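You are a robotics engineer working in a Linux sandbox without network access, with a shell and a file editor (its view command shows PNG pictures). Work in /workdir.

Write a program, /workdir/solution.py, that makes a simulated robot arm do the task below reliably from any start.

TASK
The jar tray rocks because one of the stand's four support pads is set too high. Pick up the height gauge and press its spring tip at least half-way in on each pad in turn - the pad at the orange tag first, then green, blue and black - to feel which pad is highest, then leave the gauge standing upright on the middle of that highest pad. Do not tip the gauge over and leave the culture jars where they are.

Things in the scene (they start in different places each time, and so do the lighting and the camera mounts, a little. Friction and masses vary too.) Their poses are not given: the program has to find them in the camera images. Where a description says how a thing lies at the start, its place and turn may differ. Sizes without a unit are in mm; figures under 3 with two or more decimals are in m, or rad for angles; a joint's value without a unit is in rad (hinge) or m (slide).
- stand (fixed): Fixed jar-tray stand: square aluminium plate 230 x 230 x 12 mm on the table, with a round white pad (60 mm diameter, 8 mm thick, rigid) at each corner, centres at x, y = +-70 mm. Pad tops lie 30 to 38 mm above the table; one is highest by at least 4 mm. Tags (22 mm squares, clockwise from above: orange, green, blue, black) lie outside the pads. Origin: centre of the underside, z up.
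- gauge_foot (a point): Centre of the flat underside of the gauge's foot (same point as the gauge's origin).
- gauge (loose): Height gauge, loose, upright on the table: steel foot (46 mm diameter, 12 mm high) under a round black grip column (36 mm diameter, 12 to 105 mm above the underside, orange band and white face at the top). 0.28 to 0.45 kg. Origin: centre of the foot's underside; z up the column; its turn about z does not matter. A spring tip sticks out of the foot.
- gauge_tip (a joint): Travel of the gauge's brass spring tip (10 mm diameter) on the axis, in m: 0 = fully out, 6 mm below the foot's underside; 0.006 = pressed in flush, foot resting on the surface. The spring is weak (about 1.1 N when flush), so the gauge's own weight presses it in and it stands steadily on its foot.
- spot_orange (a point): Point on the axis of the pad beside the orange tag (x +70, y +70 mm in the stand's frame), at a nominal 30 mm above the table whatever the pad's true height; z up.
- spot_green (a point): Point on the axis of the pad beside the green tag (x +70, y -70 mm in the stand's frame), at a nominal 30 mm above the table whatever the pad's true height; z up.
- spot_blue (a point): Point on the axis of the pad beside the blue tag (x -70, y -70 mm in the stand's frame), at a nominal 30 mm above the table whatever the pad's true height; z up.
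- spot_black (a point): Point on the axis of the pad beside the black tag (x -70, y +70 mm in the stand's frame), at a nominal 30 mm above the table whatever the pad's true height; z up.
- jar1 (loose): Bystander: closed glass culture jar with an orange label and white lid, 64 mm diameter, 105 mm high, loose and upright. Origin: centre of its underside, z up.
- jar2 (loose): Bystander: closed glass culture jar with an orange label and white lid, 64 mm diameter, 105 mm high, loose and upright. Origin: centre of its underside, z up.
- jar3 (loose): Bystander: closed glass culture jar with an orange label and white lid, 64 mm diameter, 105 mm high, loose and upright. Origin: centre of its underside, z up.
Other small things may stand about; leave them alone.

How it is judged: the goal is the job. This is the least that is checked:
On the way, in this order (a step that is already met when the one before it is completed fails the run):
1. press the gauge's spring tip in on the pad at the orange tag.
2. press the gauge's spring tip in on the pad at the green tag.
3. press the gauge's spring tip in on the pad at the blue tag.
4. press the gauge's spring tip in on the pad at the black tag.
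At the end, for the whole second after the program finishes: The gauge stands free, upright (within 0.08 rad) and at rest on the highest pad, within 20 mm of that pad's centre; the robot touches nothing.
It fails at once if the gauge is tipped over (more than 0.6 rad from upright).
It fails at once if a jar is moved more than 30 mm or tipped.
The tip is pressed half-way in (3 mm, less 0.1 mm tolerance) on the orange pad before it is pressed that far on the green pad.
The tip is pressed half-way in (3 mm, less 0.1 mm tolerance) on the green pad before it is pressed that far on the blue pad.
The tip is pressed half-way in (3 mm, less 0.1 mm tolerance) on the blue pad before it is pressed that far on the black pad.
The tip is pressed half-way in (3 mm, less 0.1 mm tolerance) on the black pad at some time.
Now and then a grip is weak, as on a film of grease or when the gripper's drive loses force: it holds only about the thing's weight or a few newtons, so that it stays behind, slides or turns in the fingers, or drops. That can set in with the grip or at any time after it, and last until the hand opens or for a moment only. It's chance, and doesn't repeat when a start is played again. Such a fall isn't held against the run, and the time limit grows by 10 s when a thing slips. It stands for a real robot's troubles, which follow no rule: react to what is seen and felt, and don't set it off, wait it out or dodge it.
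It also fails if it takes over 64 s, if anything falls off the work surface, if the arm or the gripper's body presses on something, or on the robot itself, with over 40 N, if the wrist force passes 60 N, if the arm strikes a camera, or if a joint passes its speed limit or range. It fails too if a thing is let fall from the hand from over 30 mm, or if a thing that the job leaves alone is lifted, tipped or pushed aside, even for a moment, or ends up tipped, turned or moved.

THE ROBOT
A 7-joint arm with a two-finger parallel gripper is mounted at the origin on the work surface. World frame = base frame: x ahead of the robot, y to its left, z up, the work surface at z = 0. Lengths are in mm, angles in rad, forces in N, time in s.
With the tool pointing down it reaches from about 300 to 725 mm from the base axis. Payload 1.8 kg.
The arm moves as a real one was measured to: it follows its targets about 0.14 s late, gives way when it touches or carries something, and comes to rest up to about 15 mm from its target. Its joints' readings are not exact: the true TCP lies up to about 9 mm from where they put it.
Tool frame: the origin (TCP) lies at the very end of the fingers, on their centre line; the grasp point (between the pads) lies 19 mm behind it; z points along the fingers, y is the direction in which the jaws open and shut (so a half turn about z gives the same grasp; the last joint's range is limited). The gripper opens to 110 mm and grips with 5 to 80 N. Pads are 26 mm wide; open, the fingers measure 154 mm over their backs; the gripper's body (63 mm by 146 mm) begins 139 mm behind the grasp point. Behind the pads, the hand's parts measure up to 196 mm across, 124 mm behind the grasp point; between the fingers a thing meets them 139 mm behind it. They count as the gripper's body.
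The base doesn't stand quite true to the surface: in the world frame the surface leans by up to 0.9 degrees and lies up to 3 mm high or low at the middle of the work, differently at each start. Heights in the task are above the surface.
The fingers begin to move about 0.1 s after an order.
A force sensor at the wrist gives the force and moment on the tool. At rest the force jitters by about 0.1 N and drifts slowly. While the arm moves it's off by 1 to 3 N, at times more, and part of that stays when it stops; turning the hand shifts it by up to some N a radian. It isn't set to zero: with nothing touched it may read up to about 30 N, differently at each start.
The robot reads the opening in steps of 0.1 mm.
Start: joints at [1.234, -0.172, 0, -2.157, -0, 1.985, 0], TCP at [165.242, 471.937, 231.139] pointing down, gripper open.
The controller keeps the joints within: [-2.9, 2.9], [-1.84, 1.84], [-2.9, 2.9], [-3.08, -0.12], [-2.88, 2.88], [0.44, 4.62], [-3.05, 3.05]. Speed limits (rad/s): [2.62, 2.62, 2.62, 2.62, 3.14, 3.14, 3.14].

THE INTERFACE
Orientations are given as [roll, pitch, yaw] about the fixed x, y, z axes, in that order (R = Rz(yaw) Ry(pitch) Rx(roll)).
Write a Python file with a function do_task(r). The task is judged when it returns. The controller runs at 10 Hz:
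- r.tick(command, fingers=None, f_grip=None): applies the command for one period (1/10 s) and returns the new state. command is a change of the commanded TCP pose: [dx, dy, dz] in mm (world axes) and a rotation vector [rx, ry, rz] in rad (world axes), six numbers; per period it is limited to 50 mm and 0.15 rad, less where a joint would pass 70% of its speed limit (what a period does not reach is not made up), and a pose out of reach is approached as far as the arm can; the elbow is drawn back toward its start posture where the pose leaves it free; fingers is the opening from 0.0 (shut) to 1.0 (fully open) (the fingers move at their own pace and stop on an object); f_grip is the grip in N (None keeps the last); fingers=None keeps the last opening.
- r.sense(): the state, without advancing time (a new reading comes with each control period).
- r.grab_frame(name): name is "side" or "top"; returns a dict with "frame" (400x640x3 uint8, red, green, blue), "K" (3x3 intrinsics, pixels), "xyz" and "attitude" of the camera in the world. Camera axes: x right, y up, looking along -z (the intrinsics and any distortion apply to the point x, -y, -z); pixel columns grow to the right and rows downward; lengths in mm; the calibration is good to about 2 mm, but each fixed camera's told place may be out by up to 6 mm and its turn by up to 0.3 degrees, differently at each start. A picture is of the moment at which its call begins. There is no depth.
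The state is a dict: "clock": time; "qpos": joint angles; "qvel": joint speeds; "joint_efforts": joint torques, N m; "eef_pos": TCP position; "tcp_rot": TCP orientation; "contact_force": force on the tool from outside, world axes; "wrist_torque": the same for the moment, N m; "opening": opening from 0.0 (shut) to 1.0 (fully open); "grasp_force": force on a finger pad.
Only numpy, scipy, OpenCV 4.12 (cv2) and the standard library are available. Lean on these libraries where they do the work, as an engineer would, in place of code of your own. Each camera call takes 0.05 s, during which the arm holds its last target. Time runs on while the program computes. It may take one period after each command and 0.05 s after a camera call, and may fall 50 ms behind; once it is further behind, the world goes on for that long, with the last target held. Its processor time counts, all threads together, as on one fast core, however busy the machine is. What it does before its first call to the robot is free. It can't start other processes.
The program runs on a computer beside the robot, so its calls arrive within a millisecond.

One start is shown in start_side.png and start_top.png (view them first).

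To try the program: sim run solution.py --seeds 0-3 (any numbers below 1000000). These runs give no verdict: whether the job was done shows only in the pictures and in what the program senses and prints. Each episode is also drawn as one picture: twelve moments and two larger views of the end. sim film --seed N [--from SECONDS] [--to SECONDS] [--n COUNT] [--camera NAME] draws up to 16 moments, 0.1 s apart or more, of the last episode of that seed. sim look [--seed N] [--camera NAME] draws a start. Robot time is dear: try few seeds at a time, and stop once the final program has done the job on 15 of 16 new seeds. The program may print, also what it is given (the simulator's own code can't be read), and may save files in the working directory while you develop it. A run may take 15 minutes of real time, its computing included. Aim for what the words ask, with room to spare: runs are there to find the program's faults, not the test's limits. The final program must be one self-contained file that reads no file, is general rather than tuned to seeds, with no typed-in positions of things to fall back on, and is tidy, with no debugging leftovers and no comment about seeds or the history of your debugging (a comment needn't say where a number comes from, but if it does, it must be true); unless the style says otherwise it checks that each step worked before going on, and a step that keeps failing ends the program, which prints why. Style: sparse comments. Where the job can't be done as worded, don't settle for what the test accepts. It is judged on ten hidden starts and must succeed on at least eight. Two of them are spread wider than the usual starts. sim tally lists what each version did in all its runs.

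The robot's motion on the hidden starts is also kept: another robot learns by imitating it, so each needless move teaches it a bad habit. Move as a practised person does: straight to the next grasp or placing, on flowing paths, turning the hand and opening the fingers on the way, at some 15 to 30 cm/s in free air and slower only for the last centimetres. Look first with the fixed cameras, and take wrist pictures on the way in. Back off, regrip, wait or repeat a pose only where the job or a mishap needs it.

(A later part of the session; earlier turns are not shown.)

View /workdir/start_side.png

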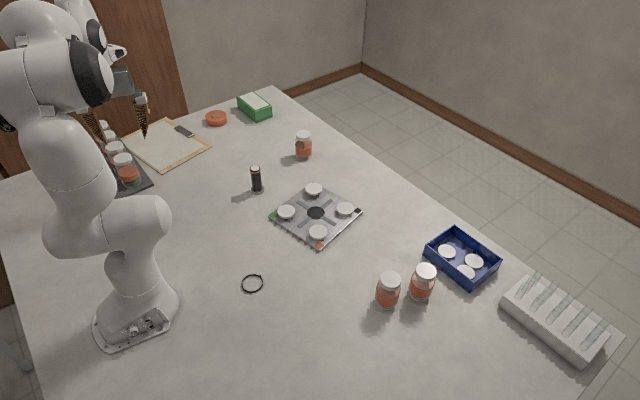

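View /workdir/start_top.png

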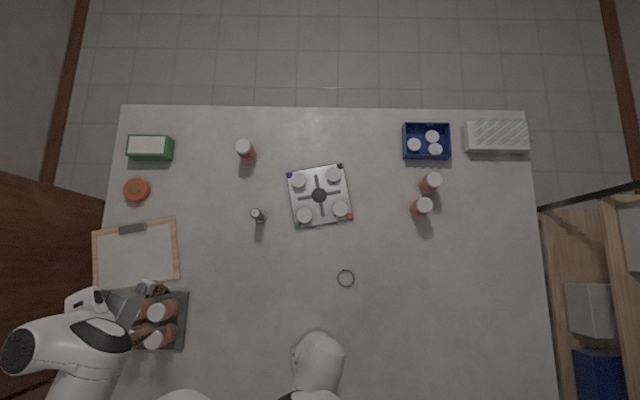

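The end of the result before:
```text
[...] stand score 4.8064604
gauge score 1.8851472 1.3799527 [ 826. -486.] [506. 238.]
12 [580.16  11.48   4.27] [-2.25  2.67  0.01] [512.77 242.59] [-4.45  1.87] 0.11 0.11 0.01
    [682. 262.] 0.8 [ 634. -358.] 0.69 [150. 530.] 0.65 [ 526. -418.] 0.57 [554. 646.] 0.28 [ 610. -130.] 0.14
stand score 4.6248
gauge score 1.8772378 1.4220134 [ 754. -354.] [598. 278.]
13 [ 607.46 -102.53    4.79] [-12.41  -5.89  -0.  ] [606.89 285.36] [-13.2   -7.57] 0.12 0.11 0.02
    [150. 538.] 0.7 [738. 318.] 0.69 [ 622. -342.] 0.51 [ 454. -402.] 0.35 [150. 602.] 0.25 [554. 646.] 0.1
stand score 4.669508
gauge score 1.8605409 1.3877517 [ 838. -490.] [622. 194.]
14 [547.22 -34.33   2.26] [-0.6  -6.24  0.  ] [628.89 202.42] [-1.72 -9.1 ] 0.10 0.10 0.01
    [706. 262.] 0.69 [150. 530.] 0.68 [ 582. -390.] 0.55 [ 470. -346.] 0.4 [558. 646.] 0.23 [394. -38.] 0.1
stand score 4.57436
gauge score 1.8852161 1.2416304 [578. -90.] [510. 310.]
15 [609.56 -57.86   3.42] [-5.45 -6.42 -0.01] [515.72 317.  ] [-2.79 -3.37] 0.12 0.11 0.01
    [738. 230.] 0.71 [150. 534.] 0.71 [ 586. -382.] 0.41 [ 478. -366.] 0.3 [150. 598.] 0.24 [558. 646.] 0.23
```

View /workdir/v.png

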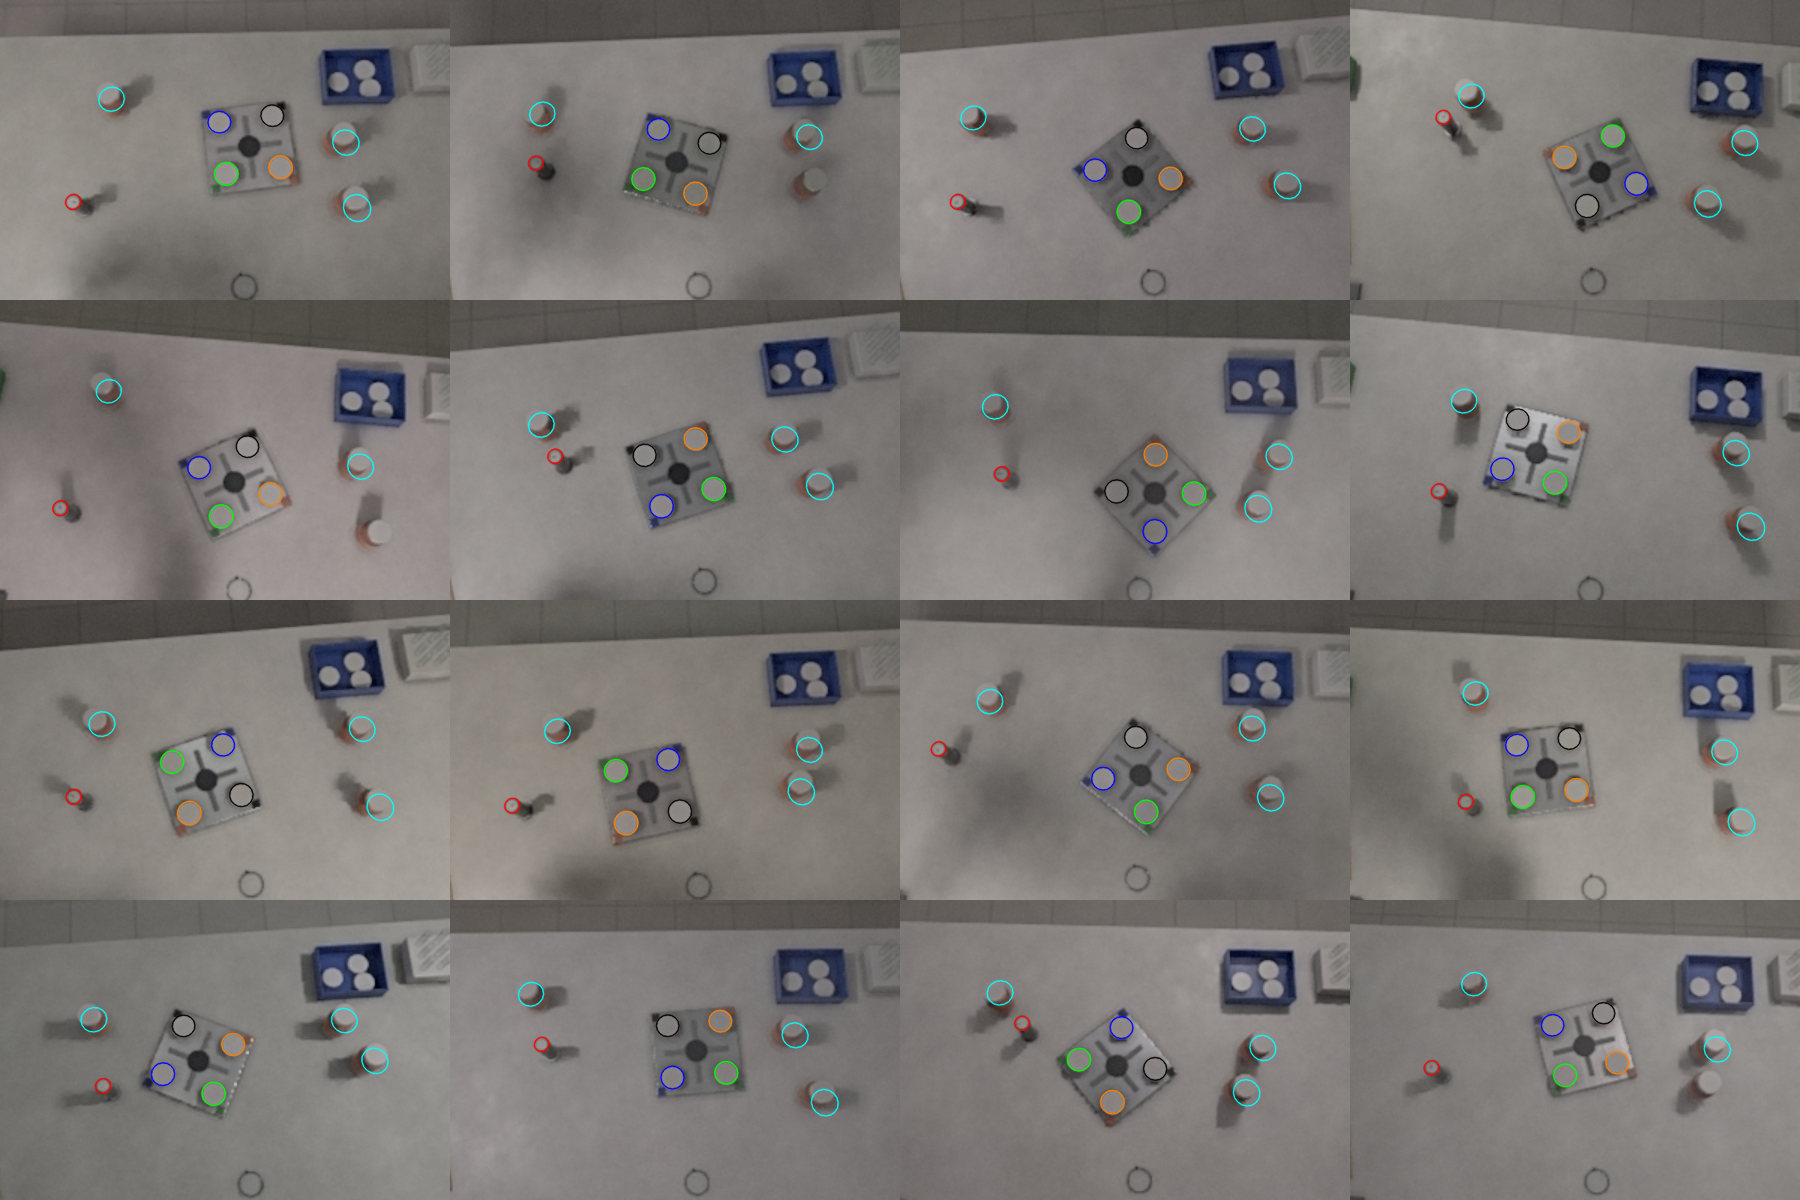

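```bash
cd /workdir; cat percep.py > exp1.py; cat >> exp1.py <<'E'
import pickle
def do_task(r):
    shots={n:r.grab_frame(n) for n in('side','top')}
    vs=[View(shots['side']),View(shots['top'])]
    st=find_stand(vs); g=find_gauge(*vs)
    G=0.6*g[1]+0.4*g[0]; S=0.6*st[1]+0.4*st[0]
    log=[];pics=[]
    s=r.sense(); cmd=s['eef_pos'].copy()
    def tick(d,tag,**k):
        nonlocal s
        s=r.tick(list(d)+[0,0,0],**k); cmd[:]+=d; log.append(dict(s,cmd=cmd.copy(),tag=tag))
    def move(p,T,tag,**k):
        n=int(T*10);a=cmd.copy()
        for i in range(1,n+1):
            u=i/n; tick(a+(p-a)*(3*u*u-2*u**3)-cmd,tag,**k)
    def wait(n,tag,**k):
        for i in range(n): tick(np.zeros(3),tag,**k)
    def pic(tag): pics.append((tag,dict(s),r.grab_frame('side'),r.grab_frame('top')))
    move(np.append(G,140),2.0,'app',fingers=0.75); wait(5,'w')
    move(cmd+np.append(G-s['eef_pos'][:2],-100),1.0,'down'); wait(5,'w'); pic('open')
    wait(10,'close',fingers=0.0,f_grip=40); pic('closed')
    move(cmd+[0,0,60],0.7,'lift'); wait(5,'w'); pic('lift')
    for p in pad_centres(S):
        move(np.append(p,100),1.2,'go'); wait(4,'w'); pic('over')
        f0=s['contact_force'][2]
        for i in range(60):
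            tick(np.array([0,0,-1.5]),'probe')
            if s['contact_force'][2]-f0>12: break
        wait(4,'hold'); pic('on')
        move(np.append(p,100),0.6,'up')
    pickle.dump((log,pics,st,g),open('data/e%d.pkl'%(shots['top']['xyz'][0]*1000),'wb'))
E
sim run exp1.py --seeds 0-1
cat > pl.py <<'E'
import pickle,sys,numpy as np
np.set_printoptions(precision=2,suppress=True,linewidth=200)
log,pics,st,g=pickle.load(open(sys.argv[1],'rb'))
from scipy.spatial.transform import Rotation as Ro
for s in log:
    z=Ro.from_euler('xyz',s['tcp_rot']).as_matrix()[:2,2]
    f=lambda v,p=1:' '.join(f'{x:6.{p}f}' for x in v)
    print('%.1f %-5s'%(s['clock'],s['tag']),f(s['eef_pos']),'|',f(s['eef_pos']-s['cmd']),'|',f(s['contact_force']),'|',f(s['wrist_torque']*1000,0),'|',f(z*1000,0),'%.1f %.0f'%(s['opening']*110,s['grasp_force']))
E
python3 pl.py data/e296883.pkl | head -190
```

```text
seed 0: ran (37.47 s, 0.17 s of it while the program computed)
  peaks (forces smoothed over 0.04 s; joint_speed as a share of its limit): {'wrist_N': 10.67, 'joint_speed': 0.33}
  printed:
    stand score 4.8173056
    gauge score 1.8953718 1.4443077 [ 754. -354.] [462. 298.]
seed 1: ran (31.6 s, 0.2 s of it while the program computed)
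  peaks (forces smoothed over 0.04 s; joint_speed as a share of its limit): {'wrist_N': 9.29, 'joint_speed': 0.3}
  printed:
    stand score 4.7207127
    gauge score 1.849313 1.2443634 [554. -94.] [562. 282.]
seed 0 drawn, picture: /workdir/pics/film_22_0.png
seed 1 drawn, picture: /workdir/pics/film_22_1.png
2 run
0.4 app    166.0  471.9  231.0 |   -2.1    1.2    0.7 |    2.1    4.7   -7.6 |    126   -129    -44 |     -0      0 110.0 0
0.5 app    167.0  471.5  230.9 |   -7.3    4.3    2.5 |    1.8    4.8   -7.5 |    148    -93    -44 |     -1      0 89.1 0
0.6 app    170.1  469.5  230.0 |  -14.0    7.9    4.5 |    1.7    5.6   -8.5 |    177    -69    -54 |     -3     -1 83.3 0
0.7 app    176.5  465.3  227.7 |  -20.6   11.0    6.1 |    1.2    5.6   -6.9 |    177    -42    -51 |     -6     -4 82.6 0
0.8 app    187.6  459.5  224.0 |  -25.1   14.1    7.2 |   -0.3    4.6   -6.1 |    190    -66    -49 |     -9     -4 82.6 0
0.9 app    202.7  451.7  219.3 |  -28.0   16.4    7.9 |    1.4    4.4   -8.4 |    181   -100    -53 |    -12     -3 82.4 0
1.0 app    220.9  441.8  214.0 |  -29.6   17.7    8.6 |    0.5    4.0   -8.7 |    166   -140    -47 |    -13     -2 82.4 0
1.1 app    240.8  430.3  208.5 |  -30.8   18.1    9.6 |    1.8    6.8   -7.6 |    136   -143    -51 |    -13     -1 82.4 0
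1.2 app    261.6  417.9  202.9 |  -32.0   18.2   10.6 |    2.8    4.5   -8.5 |    131   -156    -49 |    -13      1 82.4 0
1.3 app    283.1  405.1  196.9 |  -33.0   18.1   11.4 |    1.6    5.1   -7.8 |    113   -161    -56 |    -13      4 82.4 0
1.4 app    305.0  392.2  190.5 |  -33.5   17.9   11.8 |    2.0    7.0   -8.5 |     96   -176    -56 |    -12      6 82.4 0
1.5 app    327.0  379.1  183.5 |  -33.4   17.3   11.4 |    2.7    4.7   -7.9 |    109   -194    -53 |    -11      7 82.4 0
1.6 app    348.4  365.3  175.5 |  -33.2   15.4    9.9 |    1.7    4.8   -7.4 |    111   -202    -56 |     -9      8 82.4 0
1.7 app    368.6  351.1  167.4 |  -32.8   12.3    7.7 |    3.4    3.5   -7.6 |     77   -180    -53 |     -7      6 82.4 0
1.8 app    387.9  337.6  160.5 |  -31.3    9.0    6.3 |    2.0    6.4   -8.8 |     71   -178    -48 |     -4      3 82.4 0
1.9 app    406.5  325.5  155.0 |  -28.5    5.8    5.5 |    3.3    4.0   -7.7 |     83   -185    -53 |      0     -2 82.4 0
2.0 app    423.5  315.0  150.4 |  -24.5    2.7    4.8 |    3.8    3.3   -8.0 |     71   -204    -51 |      4     -7 82.4 0
2.1 app    437.6  306.9  146.3 |  -20.2    0.1    3.7 |    3.1    3.7   -8.2 |     84   -201    -49 |      5    -10 82.4 0
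2.2 app    448.7  300.9  142.7 |  -15.3   -2.4    2.1 |    2.3    4.4   -8.3 |    107   -210    -48 |      5    -12 82.4 0
2.3 app    456.7  296.6  139.9 |   -9.5   -5.4   -0.1 |    2.7    4.7   -7.3 |    106   -219    -48 |      5    -14 82.4 0
2.4 w      461.4  294.2  138.2 |   -4.8   -7.8   -1.8 |    2.4    4.4   -8.3 |     92   -223    -49 |      5    -16 82.4 0
2.5 w      463.1  294.1  137.6 |   -3.1   -8.0   -2.4 |    2.7    4.7   -7.9 |    128   -179    -42 |      5    -17 82.4 0
2.6 w      462.9  295.3  137.7 |   -3.3   -6.8   -2.3 |    2.4    4.4   -7.5 |    156   -152    -42 |      5    -16 82.4 0
2.7 w      462.5  296.5  137.9 |   -3.7   -5.5   -2.1 |    2.3    4.7   -7.8 |    163   -140    -46 |      5    -15 82.4 0
2.8 w      462.2  297.1  138.0 |   -4.0   -4.9   -2.0 |    2.6    5.1   -8.0 |    157   -146    -46 |      5    -15 82.4 0
2.9 down   462.1  297.2  137.9 |   -4.2   -5.0    0.7 |    2.2    4.5   -7.6 |    145   -149    -45 |      4    -14 82.4 0
3.0 down   462.4  297.2  137.3 |   -4.2   -5.3    7.7 |    2.3    4.7   -6.8 |    128   -120    -53 |      4    -14 82.4 0
3.1 down   463.9  297.9  134.3 |   -3.2   -5.2   15.9 |    2.2    4.8   -6.7 |    116   -131    -44 |      6    -14 82.4 0
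3.2 down   466.1  299.4  127.3 |   -1.5   -4.4   22.5 |    1.8    4.5   -7.3 |    135   -151    -49 |      8    -13 82.4 0
3.3 down   467.7  300.9  115.3 |   -0.4   -3.6   25.3 |    2.9    4.6   -6.2 |    145   -145    -46 |     10    -13 82.4 0
3.4 down   468.6  301.9   99.9 |   -0.2   -3.3   24.7 |    2.3    3.5   -7.5 |    147   -139    -47 |      9    -14 82.4 0
3.5 down   469.0  302.5   83.4 |   -0.3   -3.4   21.8 |    2.3    4.6   -7.8 |    165   -132    -50 |      8    -16 82.4 0
3.6 down   469.4  302.9   67.7 |   -0.4   -3.6   17.3 |    2.5    3.2   -8.2 |    151   -139    -47 |      7    -18 82.4 0
3.7 down   469.8  303.1   54.4 |   -0.3   -3.7   11.6 |    2.0    4.4   -8.7 |    163   -135    -49 |      5    -20 82.4 0
3.8 down   470.2  303.3   44.6 |    0.0   -3.7    4.6 |    2.6    4.3   -8.1 |    174   -155    -51 |      4    -22 82.4 0
3.9 w      470.4  303.3   38.9 |    0.2   -3.7   -1.1 |    2.7    4.7   -8.6 |    173   -153    -48 |      3    -23 82.4 0
4.0 w      470.3  303.4   37.3 |    0.1   -3.6   -2.7 |    2.2    4.6   -8.2 |    161   -147    -54 |      2    -22 82.4 0
4.1 w      470.4  303.7   37.3 |    0.2   -3.3   -2.7 |    2.3    4.8   -6.9 |    174   -158    -44 |      2    -21 82.4 0
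4.2 w      470.4  303.9   37.3 |    0.2   -3.0   -2.7 |    2.1    4.5   -7.7 |    173   -158    -54 |      2    -20 82.4 0
4.3 w      470.3  304.2   37.2 |    0.1   -2.8   -2.8 |    2.5    4.6   -7.5 |    162   -161    -51 |      1    -19 82.4 0
4.5 close  470.1  304.5   37.1 |   -0.0   -2.5   -2.9 |    2.3    4.8   -8.1 |    154   -162    -51 |      0    -17 82.4 0
4.6 close  470.0  304.7   37.0 |   -0.2   -2.3   -3.0 |    2.5    4.6   -7.8 |    155   -160    -49 |     -0    -17 56.7 0
4.7 close  469.9  305.4   37.0 |   -0.2   -1.6   -3.0 |    2.8    4.3  -10.2 |    247   -355    -43 |      0    -15 33.4 40
4.8 close  469.9  305.4   37.0 |   -0.3   -1.6   -3.0 |    2.0    4.5   -7.6 |    141    -66    -53 |     -1    -14 33.4 40
4.9 close  469.9  305.4   36.9 |   -0.3   -1.6   -3.1 |    2.1    4.3   -4.9 |    -42    -42    -37 |     -1    -14 33.4 40
5.0 close  469.9  305.4   36.9 |   -0.3   -1.6   -3.1 |    2.1    4.1   -4.3 |   -177    -13    -45 |     -2    -13 33.4 40
5.1 close  469.9  305.4   36.9 |   -0.3   -1.6   -3.1 |    2.0    3.9   -4.5 |   -219    -42    -42 |     -2    -12 33.4 40
5.2 close  469.9  305.4   36.9 |   -0.2   -1.6   -3.1 |    1.8    3.5   -4.5 |   -257    -62    -42 |     -2    -12 33.4 40
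5.3 close  469.9  305.3   36.9 |   -0.2   -1.6   -3.1 |    2.2    3.6   -4.3 |   -289    -90    -40 |     -3    -11 33.4 40
5.4 close  470.0  305.3   36.9 |   -0.2   -1.7   -3.1 |    2.3    3.7   -4.3 |   -309   -111    -54 |     -3    -10 33.4 40
5.6 lift   470.0  305.3   37.0 |   -0.2   -1.7   -6.3 |    2.2    3.5   -5.6 |   -304   -191    -40 |     -4     -9 33.4 40
5.7 lift   470.1  305.4   37.1 |   -0.1   -1.6  -14.8 |    2.6    4.1   -9.1 |    -10   -246    -42 |     -4     -9 33.4 40
5.8 lift   470.0  306.1   38.1 |   -0.2   -0.9  -25.6 |    2.8    4.0  -11.0 |     75   -223    -53 |     -4     -8 33.4 40
5.9 lift   469.4  307.0   42.8 |   -0.7    0.0  -33.6 |    2.6    3.7  -12.0 |    151   -199    -42 |     -6     -7 33.4 40
6.0 lift   469.0  308.1   52.2 |   -1.2    1.2  -35.9 |    3.5    4.6  -10.5 |    158   -187    -55 |     -9     -6 33.4 40
6.1 lift   469.1  309.4   64.8 |   -1.1    2.4  -31.8 |    2.3    5.6  -10.5 |    164   -222    -54 |    -10     -4 33.4 40
6.2 lift   469.5  310.3   77.2 |   -0.7    3.4  -22.8 |    1.7    4.3   -9.6 |    152   -222    -51 |     -9      0 33.4 40
6.3 w      469.6  310.8   85.9 |   -0.6    3.8  -14.1 |    1.5    4.1   -9.9 |    135   -219    -62 |     -7      4 33.4 40
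6.4 w      469.4  310.7   89.4 |   -0.8    3.7  -10.6 |    2.1    4.4  -10.3 |    107   -197    -56 |     -6      6 33.4 40
6.5 w      469.1  310.6   89.5 |   -1.1    3.6  -10.5 |    2.0    4.5  -10.6 |     89   -167    -52 |     -7      5 33.4 40
6.6 w      468.8  310.5   89.4 |   -1.3    3.5  -10.6 |    2.2    4.4  -11.4 |    116   -206    -53 |     -8      5 33.4 40
6.7 w      468.7  310.5   89.4 |   -1.5    3.6  -10.6 |    2.5    4.5  -11.1 |    114   -193    -53 |     -8      5 33.4 40
6.9 go     468.9  310.1   89.3 |   -2.9   13.1  -10.7 |    2.0    5.5  -10.7 |    235   -141    -54 |     -8      5 33.4 40
7.0 go     471.1  305.7   88.9 |   -5.2   36.4  -11.1 |    1.5    7.0  -10.4 |    510   -100    -59 |     -9      4 33.4 40
7.1 go     476.0  289.7   87.3 |   -7.2   62.3  -12.7 |    0.9    8.4  -10.1 |    789    -85    -57 |    -13      1 33.4 40
7.2 go     484.4  255.9   85.6 |   -7.2   81.1  -14.4 |    1.8   10.6   -8.3 |    734   -121    -64 |    -19     -4 33.4 40
7.3 go     496.1  206.8   85.2 |   -5.2   91.6  -14.8 |    1.3    8.0  -12.0 |    452   -292    -59 |    -22     -7 33.4 40
7.4 go     507.1  149.9   86.2 |   -4.5   97.8  -13.8 |    4.3    5.1  -10.7 |    155   -388    -58 |    -22     -8 33.4 40
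7.5 go     514.8   93.2   87.8 |   -7.1  104.2  -12.2 |    1.3    5.9  -11.0 |     30   -345    -59 |    -21     -6 33.4 40
7.6 go     520.0   40.0   89.4 |  -11.6  110.6  -10.6 |    3.1    4.9  -12.6 |     21   -263    -55 |    -20     -5 33.4 40
7.7 go     522.8  -10.0   90.2 |  -17.3  113.2   -9.8 |    1.2    4.5  -13.2 |     50   -386    -57 |    -16     -6 33.4 40
7.8 go     523.3  -57.5   92.2 |  -23.6  107.5   -7.8 |    0.7    4.8  -10.8 |     -5   -153    -57 |    -12     -8 33.4 40
7.9 go     525.9 -100.6   95.0 |  -25.5   92.1   -5.0 |    2.5    3.1   -9.5 |   -180   -165    -52 |     -3    -10 33.4 40
8.0 go     529.2 -134.4   96.7 |  -23.8   68.4   -3.3 |    2.1    1.8  -10.2 |   -382   -170    -57 |      2    -12 33.4 40
8.1 w      532.0 -154.0   96.4 |  -21.0   48.8   -3.6 |    1.7    2.7  -10.7 |   -367   -187    -46 |      2    -16 33.4 40
8.2 w      534.3 -159.2   94.6 |  -18.8   43.6   -5.4 |    1.7    2.8  -10.8 |   -153   -190    -58 |     -1    -19 33.4 40
8.3 w      536.4 -155.2   92.6 |  -16.7   47.6   -7.4 |    2.9    4.5  -11.3 |    116   -223    -49 |     -4    -19 33.4 40
8.4 w      537.7 -149.6   91.4 |  -15.4   53.2   -8.6 |    2.1    4.2  -11.5 |    242   -243    -46 |     -5    -17 33.4 40
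8.6 probe  538.5 -146.1   91.0 |  -14.5   56.7   -7.5 |    2.7    4.8  -11.1 |    177   -229    -53 |     -5    -14 33.4 40
8.7 probe  538.3 -146.8   90.8 |  -14.8   56.0   -6.2 |    2.3    4.1  -11.3 |    131   -211    -52 |     -6    -13 33.4 40
8.8 probe  538.0 -147.3   90.4 |  -15.1   55.5   -5.1 |    2.8    4.5  -11.1 |    117   -202    -49 |     -6    -11 33.4 40
8.9 probe  537.6 -147.2   89.6 |  -15.5   55.6   -4.4 |    2.1    4.6  -11.3 |    115   -218    -50 |     -7     -9 33.4 40
9.0 probe  537.1 -146.8   88.3 |  -16.0   56.0   -4.2 |    1.9    4.0  -10.4 |    113   -212    -53 |     -9     -8 33.4 40
9.1 probe  536.6 -146.3   86.8 |  -16.5   56.5   -4.2 |    2.0    4.3  -11.0 |    116   -219    -54 |    -11     -6 33.4 40
9.2 probe  536.1 -145.7   85.3 |  -17.0   57.1   -4.2 |    2.5    4.5  -11.0 |    121   -224    -61 |    -14     -5 33.4 40
9.3 probe  535.8 -145.3   83.9 |  -17.3   57.5   -4.1 |    2.8    4.6  -10.8 |    117   -225    -52 |    -15     -3 33.4 40
9.4 probe  536.0 -145.2   82.5 |  -17.1   57.6   -4.0 |    2.6    4.7  -10.9 |    107   -239    -56 |    -15     -2 33.4 40
9.5 probe  536.3 -145.1   81.1 |  -16.8   57.7   -3.9 |    2.4    4.3  -10.8 |     98   -237    -58 |    -15     -2 33.4 40
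9.6 probe  536.6 -145.1   79.7 |  -16.5   57.7   -3.8 |    2.5    4.4  -10.8 |     89   -232    -56 |    -15     -1 33.4 40
9.7 probe  536.9 -145.0   78.3 |  -16.2   57.8   -3.7 |    2.2    4.2  -10.6 |     88   -233    -46 |    -15     -0 33.4 40
9.8 probe  537.2 -144.9   76.8 |  -15.9   57.9   -3.7 |    2.1    4.8  -10.8 |     91   -231    -52 |    -15      0 33.4 40
9.9 probe  537.5 -144.8   75.4 |  -15.6   58.0   -3.6 |    2.2    4.6  -11.1 |     88   -235    -58 |    -15      1 33.4 40
10.0 probe  537.8 -144.7   74.0 |  -15.3   58.1   -3.5 |    1.6    4.7  -11.3 |     75   -236    -53 |    -14      2 33.4 40
10.1 probe  538.1 -144.6   72.6 |  -15.0   58.2   -3.4 |    2.3    4.9  -11.1 |     83   -235    -54 |    -14      2 33.4 40
10.2 probe  538.4 -144.6   71.1 |  -14.7   58.2   -3.4 |    2.0    5.2  -10.9 |     88   -232    -55 |    -14      3 33.4 40
10.3 probe  538.7 -144.5   69.7 |  -14.4   58.3   -3.3 |    2.0    4.7  -11.2 |     78   -237    -57 |    -14      3 33.4 40
10.4 probe  538.9 -144.4   68.3 |  -14.2   58.4   -3.2 |    2.2    4.3  -11.1 |     72   -234    -59 |    -14      4 33.4 40
10.5 probe  539.2 -144.3   66.9 |  -13.9   58.5   -3.1 |    2.7    5.1  -10.8 |     71   -238    -61 |    -14      5 33.4 40
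10.6 probe  539.5 -144.3   65.4 |  -13.6   58.5   -3.1 |    2.2    4.4  -10.9 |     75   -232    -53 |    -14      5 33.4 40
10.7 probe  539.7 -144.2   64.0 |  -13.4   58.6   -3.0 |    2.8    4.4  -10.4 |     63   -230    -56 |    -14      6 33.4 40
10.8 probe  540.0 -144.1   62.5 |  -13.1   58.7   -3.0 |    1.9    4.5  -10.5 |     70   -231    -57 |    -13      6 33.4 40
10.9 probe  540.3 -144.1   61.1 |  -12.8   58.7   -2.9 |    2.0    4.4  -10.8 |     76   -222    -57 |    -13      7 33.4 40
11.0 probe  540.5 -144.0   59.7 |  -12.6   58.8   -2.8 |    2.4    4.8  -11.0 |     67   -233    -54 |    -13      7 33.4 40
11.1 probe  540.7 -144.0   58.2 |  -12.3   58.8   -2.8 |    2.6    4.7  -11.2 |     68   -227    -57 |    -13      8 33.4 40
11.2 probe  541.0 -143.9   56.8 |  -12.1   58.9   -2.7 |    1.6    4.9  -11.1 |     61   -226    -55 |    -13      8 33.4 40
11.3 probe  541.2 -143.8   55.3 |  -11.9   59.0   -2.7 |    2.1    4.6  -10.7 |     57   -216    -52 |    -13      9 33.4 40
11.4 probe  541.5 -143.8   53.9 |  -11.6   59.0   -2.6 |    2.0    4.5  -10.9 |     55   -219    -57 |    -13      9 33.4 40
11.5 probe  541.6 -143.8   52.4 |  -11.4   59.0   -2.6 |    2.2    4.5  -11.6 |     48   -227    -57 |    -13     10 33.4 40
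11.6 probe  541.8 -143.7   50.9 |  -11.3   59.1   -2.6 |    2.1    4.8  -10.7 |     53   -214    -56 |    -12     10 33.4 40
11.7 probe  541.9 -143.6   49.6 |  -11.2   59.2   -2.4 |    2.1    4.3  -10.2 |     40   -193    -52 |    -12     10 33.4 40
11.8 probe  542.0 -143.6   48.5 |  -11.1   59.2   -2.0 |    2.2    4.2  -10.1 |     40   -177    -55 |    -12     11 33.4 40
11.9 probe  542.1 -143.5   47.5 |  -11.0   59.3   -1.5 |    1.8    4.3   -9.9 |     40   -163    -58 |    -11     11 33.4 40
12.0 probe  542.2 -143.4   46.4 |  -10.9   59.4   -1.1 |    2.3    4.6  -10.1 |     36   -155    -56 |    -11     12 33.4 40
12.1 probe  542.5 -143.4   46.1 |  -10.6   59.4    0.1 |    1.9    4.5   -7.3 |     21     84    -64 |    -10     12 33.4 40
12.2 probe  542.7 -143.5   46.1 |  -10.4   59.3    1.6 |    1.6    4.7   -7.5 |     53     76    -70 |     -9     12 33.4 40
12.3 probe  542.9 -143.5   46.1 |  -10.2   59.3    3.1 |    1.2    4.7   -6.3 |     74    168    -71 |     -9     12 33.4 40
12.4 probe  543.1 -143.6   46.1 |  -10.0   59.2    4.6 |    1.3    5.1   -5.4 |     83    254    -68 |     -8     12 33.4 40
12.5 probe  543.3 -143.6   46.0 |   -9.8   59.2    6.0 |    0.8    5.4   -4.2 |     89    336    -74 |     -7     12 33.4 40
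12.6 probe  543.5 -143.6   46.0 |   -9.6   59.2    7.5 |    0.8    5.5   -3.5 |    108    424    -84 |     -6     12 33.4 40
12.7 probe  543.7 -143.7   46.0 |   -9.4   59.1    9.0 |    0.3    5.1   -2.4 |    115    501    -91 |     -6     12 33.4 40
12.8 probe  543.9 -143.7   45.9 |   -9.2   59.1   10.4 |    0.3    5.2   -1.4 |    131    568    -87 |     -5     12 33.4 40
12.9 probe  544.2 -143.8   45.9 |   -8.9   59.0   11.9 |    0.1    5.3   -0.4 |    142    643    -81 |     -4     12 33.4 40
13.0 probe  544.4 -143.8   45.9 |   -8.7   59.0   13.4 |    0.2    5.2    0.7 |    154    724    -88 |     -3     11 33.4 40
13.1 hold   544.6 -143.9   45.9 |   -8.5   58.9   13.4 |    0.3    5.5    0.7 |    147    735    -93 |     -3     11 33.4 40
13.2 hold   544.7 -143.9   45.9 |   -8.4   58.9   13.4 |   -0.1    5.7    1.2 |    171    773    -93 |     -2     11 33.4 40
13.3 hold   544.7 -143.9   45.8 |   -8.4   58.9   13.3 |   -0.2    5.6    1.6 |    169    828    -90 |     -2     11 33.4 40
13.4 hold   544.7 -143.9   45.8 |   -8.4   58.9   13.3 |   -0.4    5.6    2.2 |    185    861   -100 |     -2     11 33.4 40
13.6 up     544.7 -143.9   45.8 |   -8.4   58.9    8.3 |   -0.7    5.7    2.7 |    209    913    -96 |     -3     11 33.4 40
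13.7 up     544.7 -144.0   46.0 |   -8.4   58.8   -4.0 |    0.7    5.2   -2.6 |    125    519    -83 |     -2     11 33.4 40
13.8 up     544.8 -144.0   46.3 |   -8.3   58.8  -20.0 |    2.1    4.7   -9.8 |     36   -152    -46 |     -2     10 33.4 40
13.9 up     544.7 -144.0   48.7 |   -8.4   58.8  -33.8 |    1.7    4.5  -11.7 |     20   -215    -56 |     -4     11 33.4 40
14.0 up     544.5 -143.7   57.1 |   -8.6   59.1  -37.9 |    1.2    4.6  -10.9 |     52   -182    -51 |     -8     13 33.4 40
14.1 up     545.3 -143.6   69.9 |   -7.8   59.2  -30.1 |    2.7    5.8   -9.9 |     45   -213    -60 |     -8     14 33.4 40
14.2 go     546.6 -143.5   81.9 |   -6.3   56.6  -18.1 |    2.4    5.1   -9.1 |     -2   -238    -64 |     -3     14 33.4 40
14.3 go     547.0 -142.1   88.8 |   -5.1   50.3  -11.2 |    1.9    3.3  -10.2 |    -61   -160    -52 |      1     13 33.4 40
14.4 go     547.6 -137.9   90.7 |   -3.5   43.2   -9.3 |    1.9    3.8  -10.4 |    -93   -159    -55 |      0     13 33.4 40
14.5 go     548.2 -129.7   89.8 |   -1.4   37.0  -10.2 |    2.9    3.8  -10.0 |   -107   -229    -52 |     -2     15 33.4 40
14.6 go     547.6 -117.5   87.7 |   -0.6   32.9  -12.3 |    2.8    3.0  -10.6 |   -108   -238    -66 |     -7     17 33.4 40
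14.7 go     546.0 -101.7   86.1 |   -0.5   31.4  -13.9 |    2.2    3.6  -11.0 |    -65   -247    -65 |    -13     19 33.4 40
14.8 go     544.1  -83.5   85.7 |   -0.8   32.3  -14.3 |    2.5    4.9   -9.6 |    -10   -257    -54 |    -17     20 33.4 40
14.9 go     541.9  -64.5   86.2 |   -1.4   35.1  -13.8 |    1.6    3.9  -12.8 |     36   -270    -55 |    -20     21 33.4 40
15.0 go     539.7  -46.3   87.0 |   -2.3   38.9  -13.0 |    1.7    5.1  -10.2 |     95   -253    -55 |    -22     21 33.4 40
15.1 go     537.5  -30.4   87.8 |   -3.3   43.4  -12.2 |    1.9    5.8  -10.1 |    129   -262    -57 |    -22     21 33.4 40
15.2 go     535.6  -17.6   88.2 |   -4.5   48.5  -11.8 |    1.5    6.4  -10.8 |    156   -245    -60 |    -22     20 33.4 40
15.3 go     534.1   -8.8   88.3 |   -5.8   54.6  -11.7 |    2.3    5.6  -11.2 |    178   -249    -60 |    -23     20 33.4 40
15.4 w      533.1   -4.5   88.2 |   -6.8   58.9  -11.8 |    2.4    5.1  -11.2 |    152   -249    -60 |    -23     20 33.4 40
15.5 w      532.7   -3.9   88.1 |   -7.1   59.6  -11.9 |    2.3    4.4  -11.1 |     21   -246    -62 |    -23     20 33.4 40
15.6 w      532.7   -4.1   88.0 |   -7.2   59.3  -12.0 |    2.4    4.5  -11.1 |     24   -258    -49 |    -23     19 33.4 40
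15.7 w      532.8   -4.4   88.0 |   -7.1   59.0  -12.0 |    2.6    4.6  -11.3 |     30   -274    -55 |    -23     19 33.4 40
15.9 probe  532.8   -4.9   88.0 |   -7.1   58.5  -10.5 |    2.4    4.9  -11.0 |     32   -260    -54 |    -22     19 33.4 40
16.0 probe  532.8   -5.2   87.6 |   -7.1   58.3   -9.4 |    2.5    4.9  -11.1 |     37   -276    -63 |    -22     19 33.4 40
16.1 probe  532.5   -5.5   86.8 |   -7.4   58.0   -8.7 |    2.7    4.4  -11.0 |     37   -266    -59 |    -21     19 33.4 40
16.2 probe  532.0   -5.7   85.8 |   -7.9   57.7   -8.2 |    2.3    4.5  -10.9 |     24   -260    -64 |    -21     19 33.4 40
16.3 probe  531.5   -5.9   84.7 |   -8.4   57.5   -7.8 |    2.5    4.2  -10.8 |     30   -255    -61 |    -20     19 33.4 40
16.4 probe  531.0   -5.9   83.7 |   -8.9   57.5   -7.3 |    2.3    4.1  -10.8 |     28   -249    -53 |    -20     18 33.4 40
16.5 probe  530.6   -5.9   82.7 |   -9.3   57.5   -6.8 |    2.1    4.6  -10.8 |     32   -254    -55 |    -19     18 33.4 40
16.6 probe  530.2   -5.9   81.8 |   -9.7   57.5   -6.2 |    2.5    4.9  -10.9 |     34   -255    -56 |    -19     18 33.4 40
16.7 probe  529.8   -6.0   80.9 |  -10.1   57.5   -5.6 |    2.3    4.9  -10.7 |     34   -251    -61 |    -18     18 33.4 40
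16.8 probe  529.4   -6.0   80.0 |  -10.5   57.4   -5.0 |    2.1    4.6  -11.0 |     45   -255    -57 |    -17     18 33.4 40
16.9 probe  529.0   -6.1   79.1 |  -10.9   57.4   -4.4 |    2.6    4.7  -10.9 |     38   -251    -61 |    -17     17 33.4 40
17.0 probe  528.6   -6.1   78.2 |  -11.3   57.3   -3.8 |    2.2    4.3  -11.0 |     32   -245    -57 |    -16     17 33.4 40
17.1 probe  528.2   -6.2   77.3 |  -11.7   57.3   -3.2 |    2.4    4.3  -10.9 |     49   -251    -52 |    -16     17 33.4 40
17.2 probe  527.8   -6.2   76.4 |  -12.1   57.2   -2.6 |    2.3    4.7  -10.4 |     37   -239    -55 |    -15     17 33.4 40
17.3 probe  527.5   -6.2   75.4 |  -12.4   57.2   -2.1 |    2.3    4.6  -10.7 |     36   -235    -57 |    -15     17 33.4 40
17.4 probe  527.3   -6.2   74.1 |  -12.5   57.2   -1.9 |    2.3    4.6  -11.1 |     38   -235    -54 |    -15     16 33.4 40
17.5 probe  527.3   -6.3   72.6 |  -12.6   57.2   -1.9 |    2.5    4.4  -11.1 |     38   -231    -48 |    -15     16 33.4 40
17.6 probe  527.3   -6.3   71.0 |  -12.6   57.1   -2.0 |    2.1    5.4  -11.8 |     39   -231    -53 |    -15     16 33.4 40
17.7 probe  527.3   -6.3   69.4 |  -12.6   57.1   -2.1 |    1.9    4.8  -11.0 |     40   -235    -54 |    -15     16 33.4 40
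17.8 probe  527.3   -6.3   67.8 |  -12.5   57.1   -2.2 |    2.0    4.7  -11.1 |     44   -231    -57 |    -15     16 33.4 40
17.9 probe  527.4   -6.3   66.3 |  -12.5   57.1   -2.2 |    2.5    5.0  -10.9 |     43   -229    -58 |    -15     16 33.4 40
18.0 probe  527.4   -6.3   64.8 |  -12.5   57.1   -2.2 |    2.3    5.0  -10.5 |     40   -236    -56 |    -15     16 33.4 40
18.1 probe  527.4   -6.4   63.4 |  -12.5   57.1   -2.1 |    2.3    5.2  -10.5 |     50   -237    -51 |    -15     16 33.4 40
18.2 probe  527.4   -6.4   61.9 |  -12.4   57.1   -2.1 |    2.4    4.7  -11.2 |     46   -242    -57 |    -15     16 33.4 40
18.3 probe  527.4   -6.4   60.4 |  -12.4   57.0   -2.1 |    2.2    4.6  -11.2 |     40   -234    -58 |    -15     16 33.4 40
18.4 probe  527.4   -6.4   58.9 |  -12.4   57.0   -2.1 |    2.4    4.4  -10.4 |     34   -232    -54 |    -15     16 33.4 40
18.5 probe  527.4   -6.4   57.4 |  -12.4   57.0   -2.1 |    2.5    4.6  -11.2 |     38   -232    -49 |    -15     16 33.4 40
18.6 probe  527.4   -6.4   55.9 |  -12.4   57.0   -2.1 |    2.1    4.9  -10.5 |     40   -239    -60 |    -15     16 33.4 40
18.7 probe  527.4   -6.4   54.4 |  -12.4   57.0   -2.1 |    2.2    4.5  -11.2 |     43   -228    -68 |    -15     16 33.4 40
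18.8 probe  527.5   -6.5   52.9 |  -12.4   57.0   -2.1 |    2.1    4.5  -10.8 |     45   -237    -55 |    -15     16 33.4 40
18.9 probe  527.5   -6.5   51.4 |  -12.4   56.9   -2.1 |    2.3    5.1  -11.1 |     41   -237    -55 |    -15     15 33.4 40
19.0 probe  527.5   -6.5   49.9 |  -12.4   56.9   -2.1 |    2.2    4.8  -11.2 |     42   -238    -49 |    -15     15 33.4 40
19.1 probe  527.5   -6.5   48.5 |  -12.4   56.9   -2.0 |    2.0    4.5  -11.0 |     40   -242    -56 |    -15     15 33.4 40
19.2 probe  527.5   -6.5   47.0 |  -12.3   56.9   -2.0 |    0.5    5.7   -2.5 |    354    455    -87 |    -14     15 33.4 40
19.3 probe  527.9   -6.5   47.1 |  -12.0   57.0   -0.4 |    1.6    4.9   -8.2 |     54      7    -71 |    -14     15 33.4 40
19.4 probe  528.0   -6.5   47.0 |  -11.8   56.9    1.0 |    1.4    4.8   -7.8 |     49     51    -79 |    -13     15 33.4 40
19.5 probe  528.2   -6.5   47.0 |  -11.7   56.9    2.5 |    1.1    4.8   -6.8 |     35    130    -71 |    -12     15 33.4 40
19.6 probe  528.4   -6.5   47.0 |  -11.5   56.9    4.0 |    1.3    4.7   -5.7 |     36    226    -77 |    -12     15 33.4 40
19.7 probe  528.6   -6.5   46.9 |  -11.3   56.9    5.4 |    0.8    5.2   -4.9 |     26    305    -73 |    -11     15 33.4 40
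19.8 probe  528.8   -6.5   46.9 |  -11.1   56.9    6.9 |    0.9    5.0   -3.7 |     28    395    -75 |    -10     15 33.4 40
19.9 probe  529.0   -6.5   46.9 |  -10.8   56.9    8.4 |    0.4    4.6   -2.9 |     10    473    -83 |     -9     14 33.4 40
Traceback (most recent call last):
  File "/workdir/pl.py", line 8, in <module>
    print('%.1f %-5s'%(s['clock'],s['tag']),f(s['eef_pos']),'|',f(s['eef_pos']-s['cmd']),'|',f(s['contact_force']),'|',f(s['wrist_torque']*1000,0),'|',f(z*1000,0),'%.1f %.0f'%(s['opening']*110,s['grasp_force']))
    ~~~~~^^^^^^^^^^^^^^^^^^^^^^^^^^^^^^^^^^^^^^^^^^^^^^^^^^^^^^^^^^^^^^^^^^^^^^^^^^^^^^^^^^^^^^^^^^^^^^^^^^^^^^^^^^^^^^^^^^^^^^^^^^^^^^^^^^^^^^^^^^^^^^^^^^^^^^^^^^^^^^^^^^^^^^^^^^^^^^^^^^^^^^^^^^^^^^^^^^^^^^^^^^
BrokenPipeError: [Errno 32] Broken pipe
```

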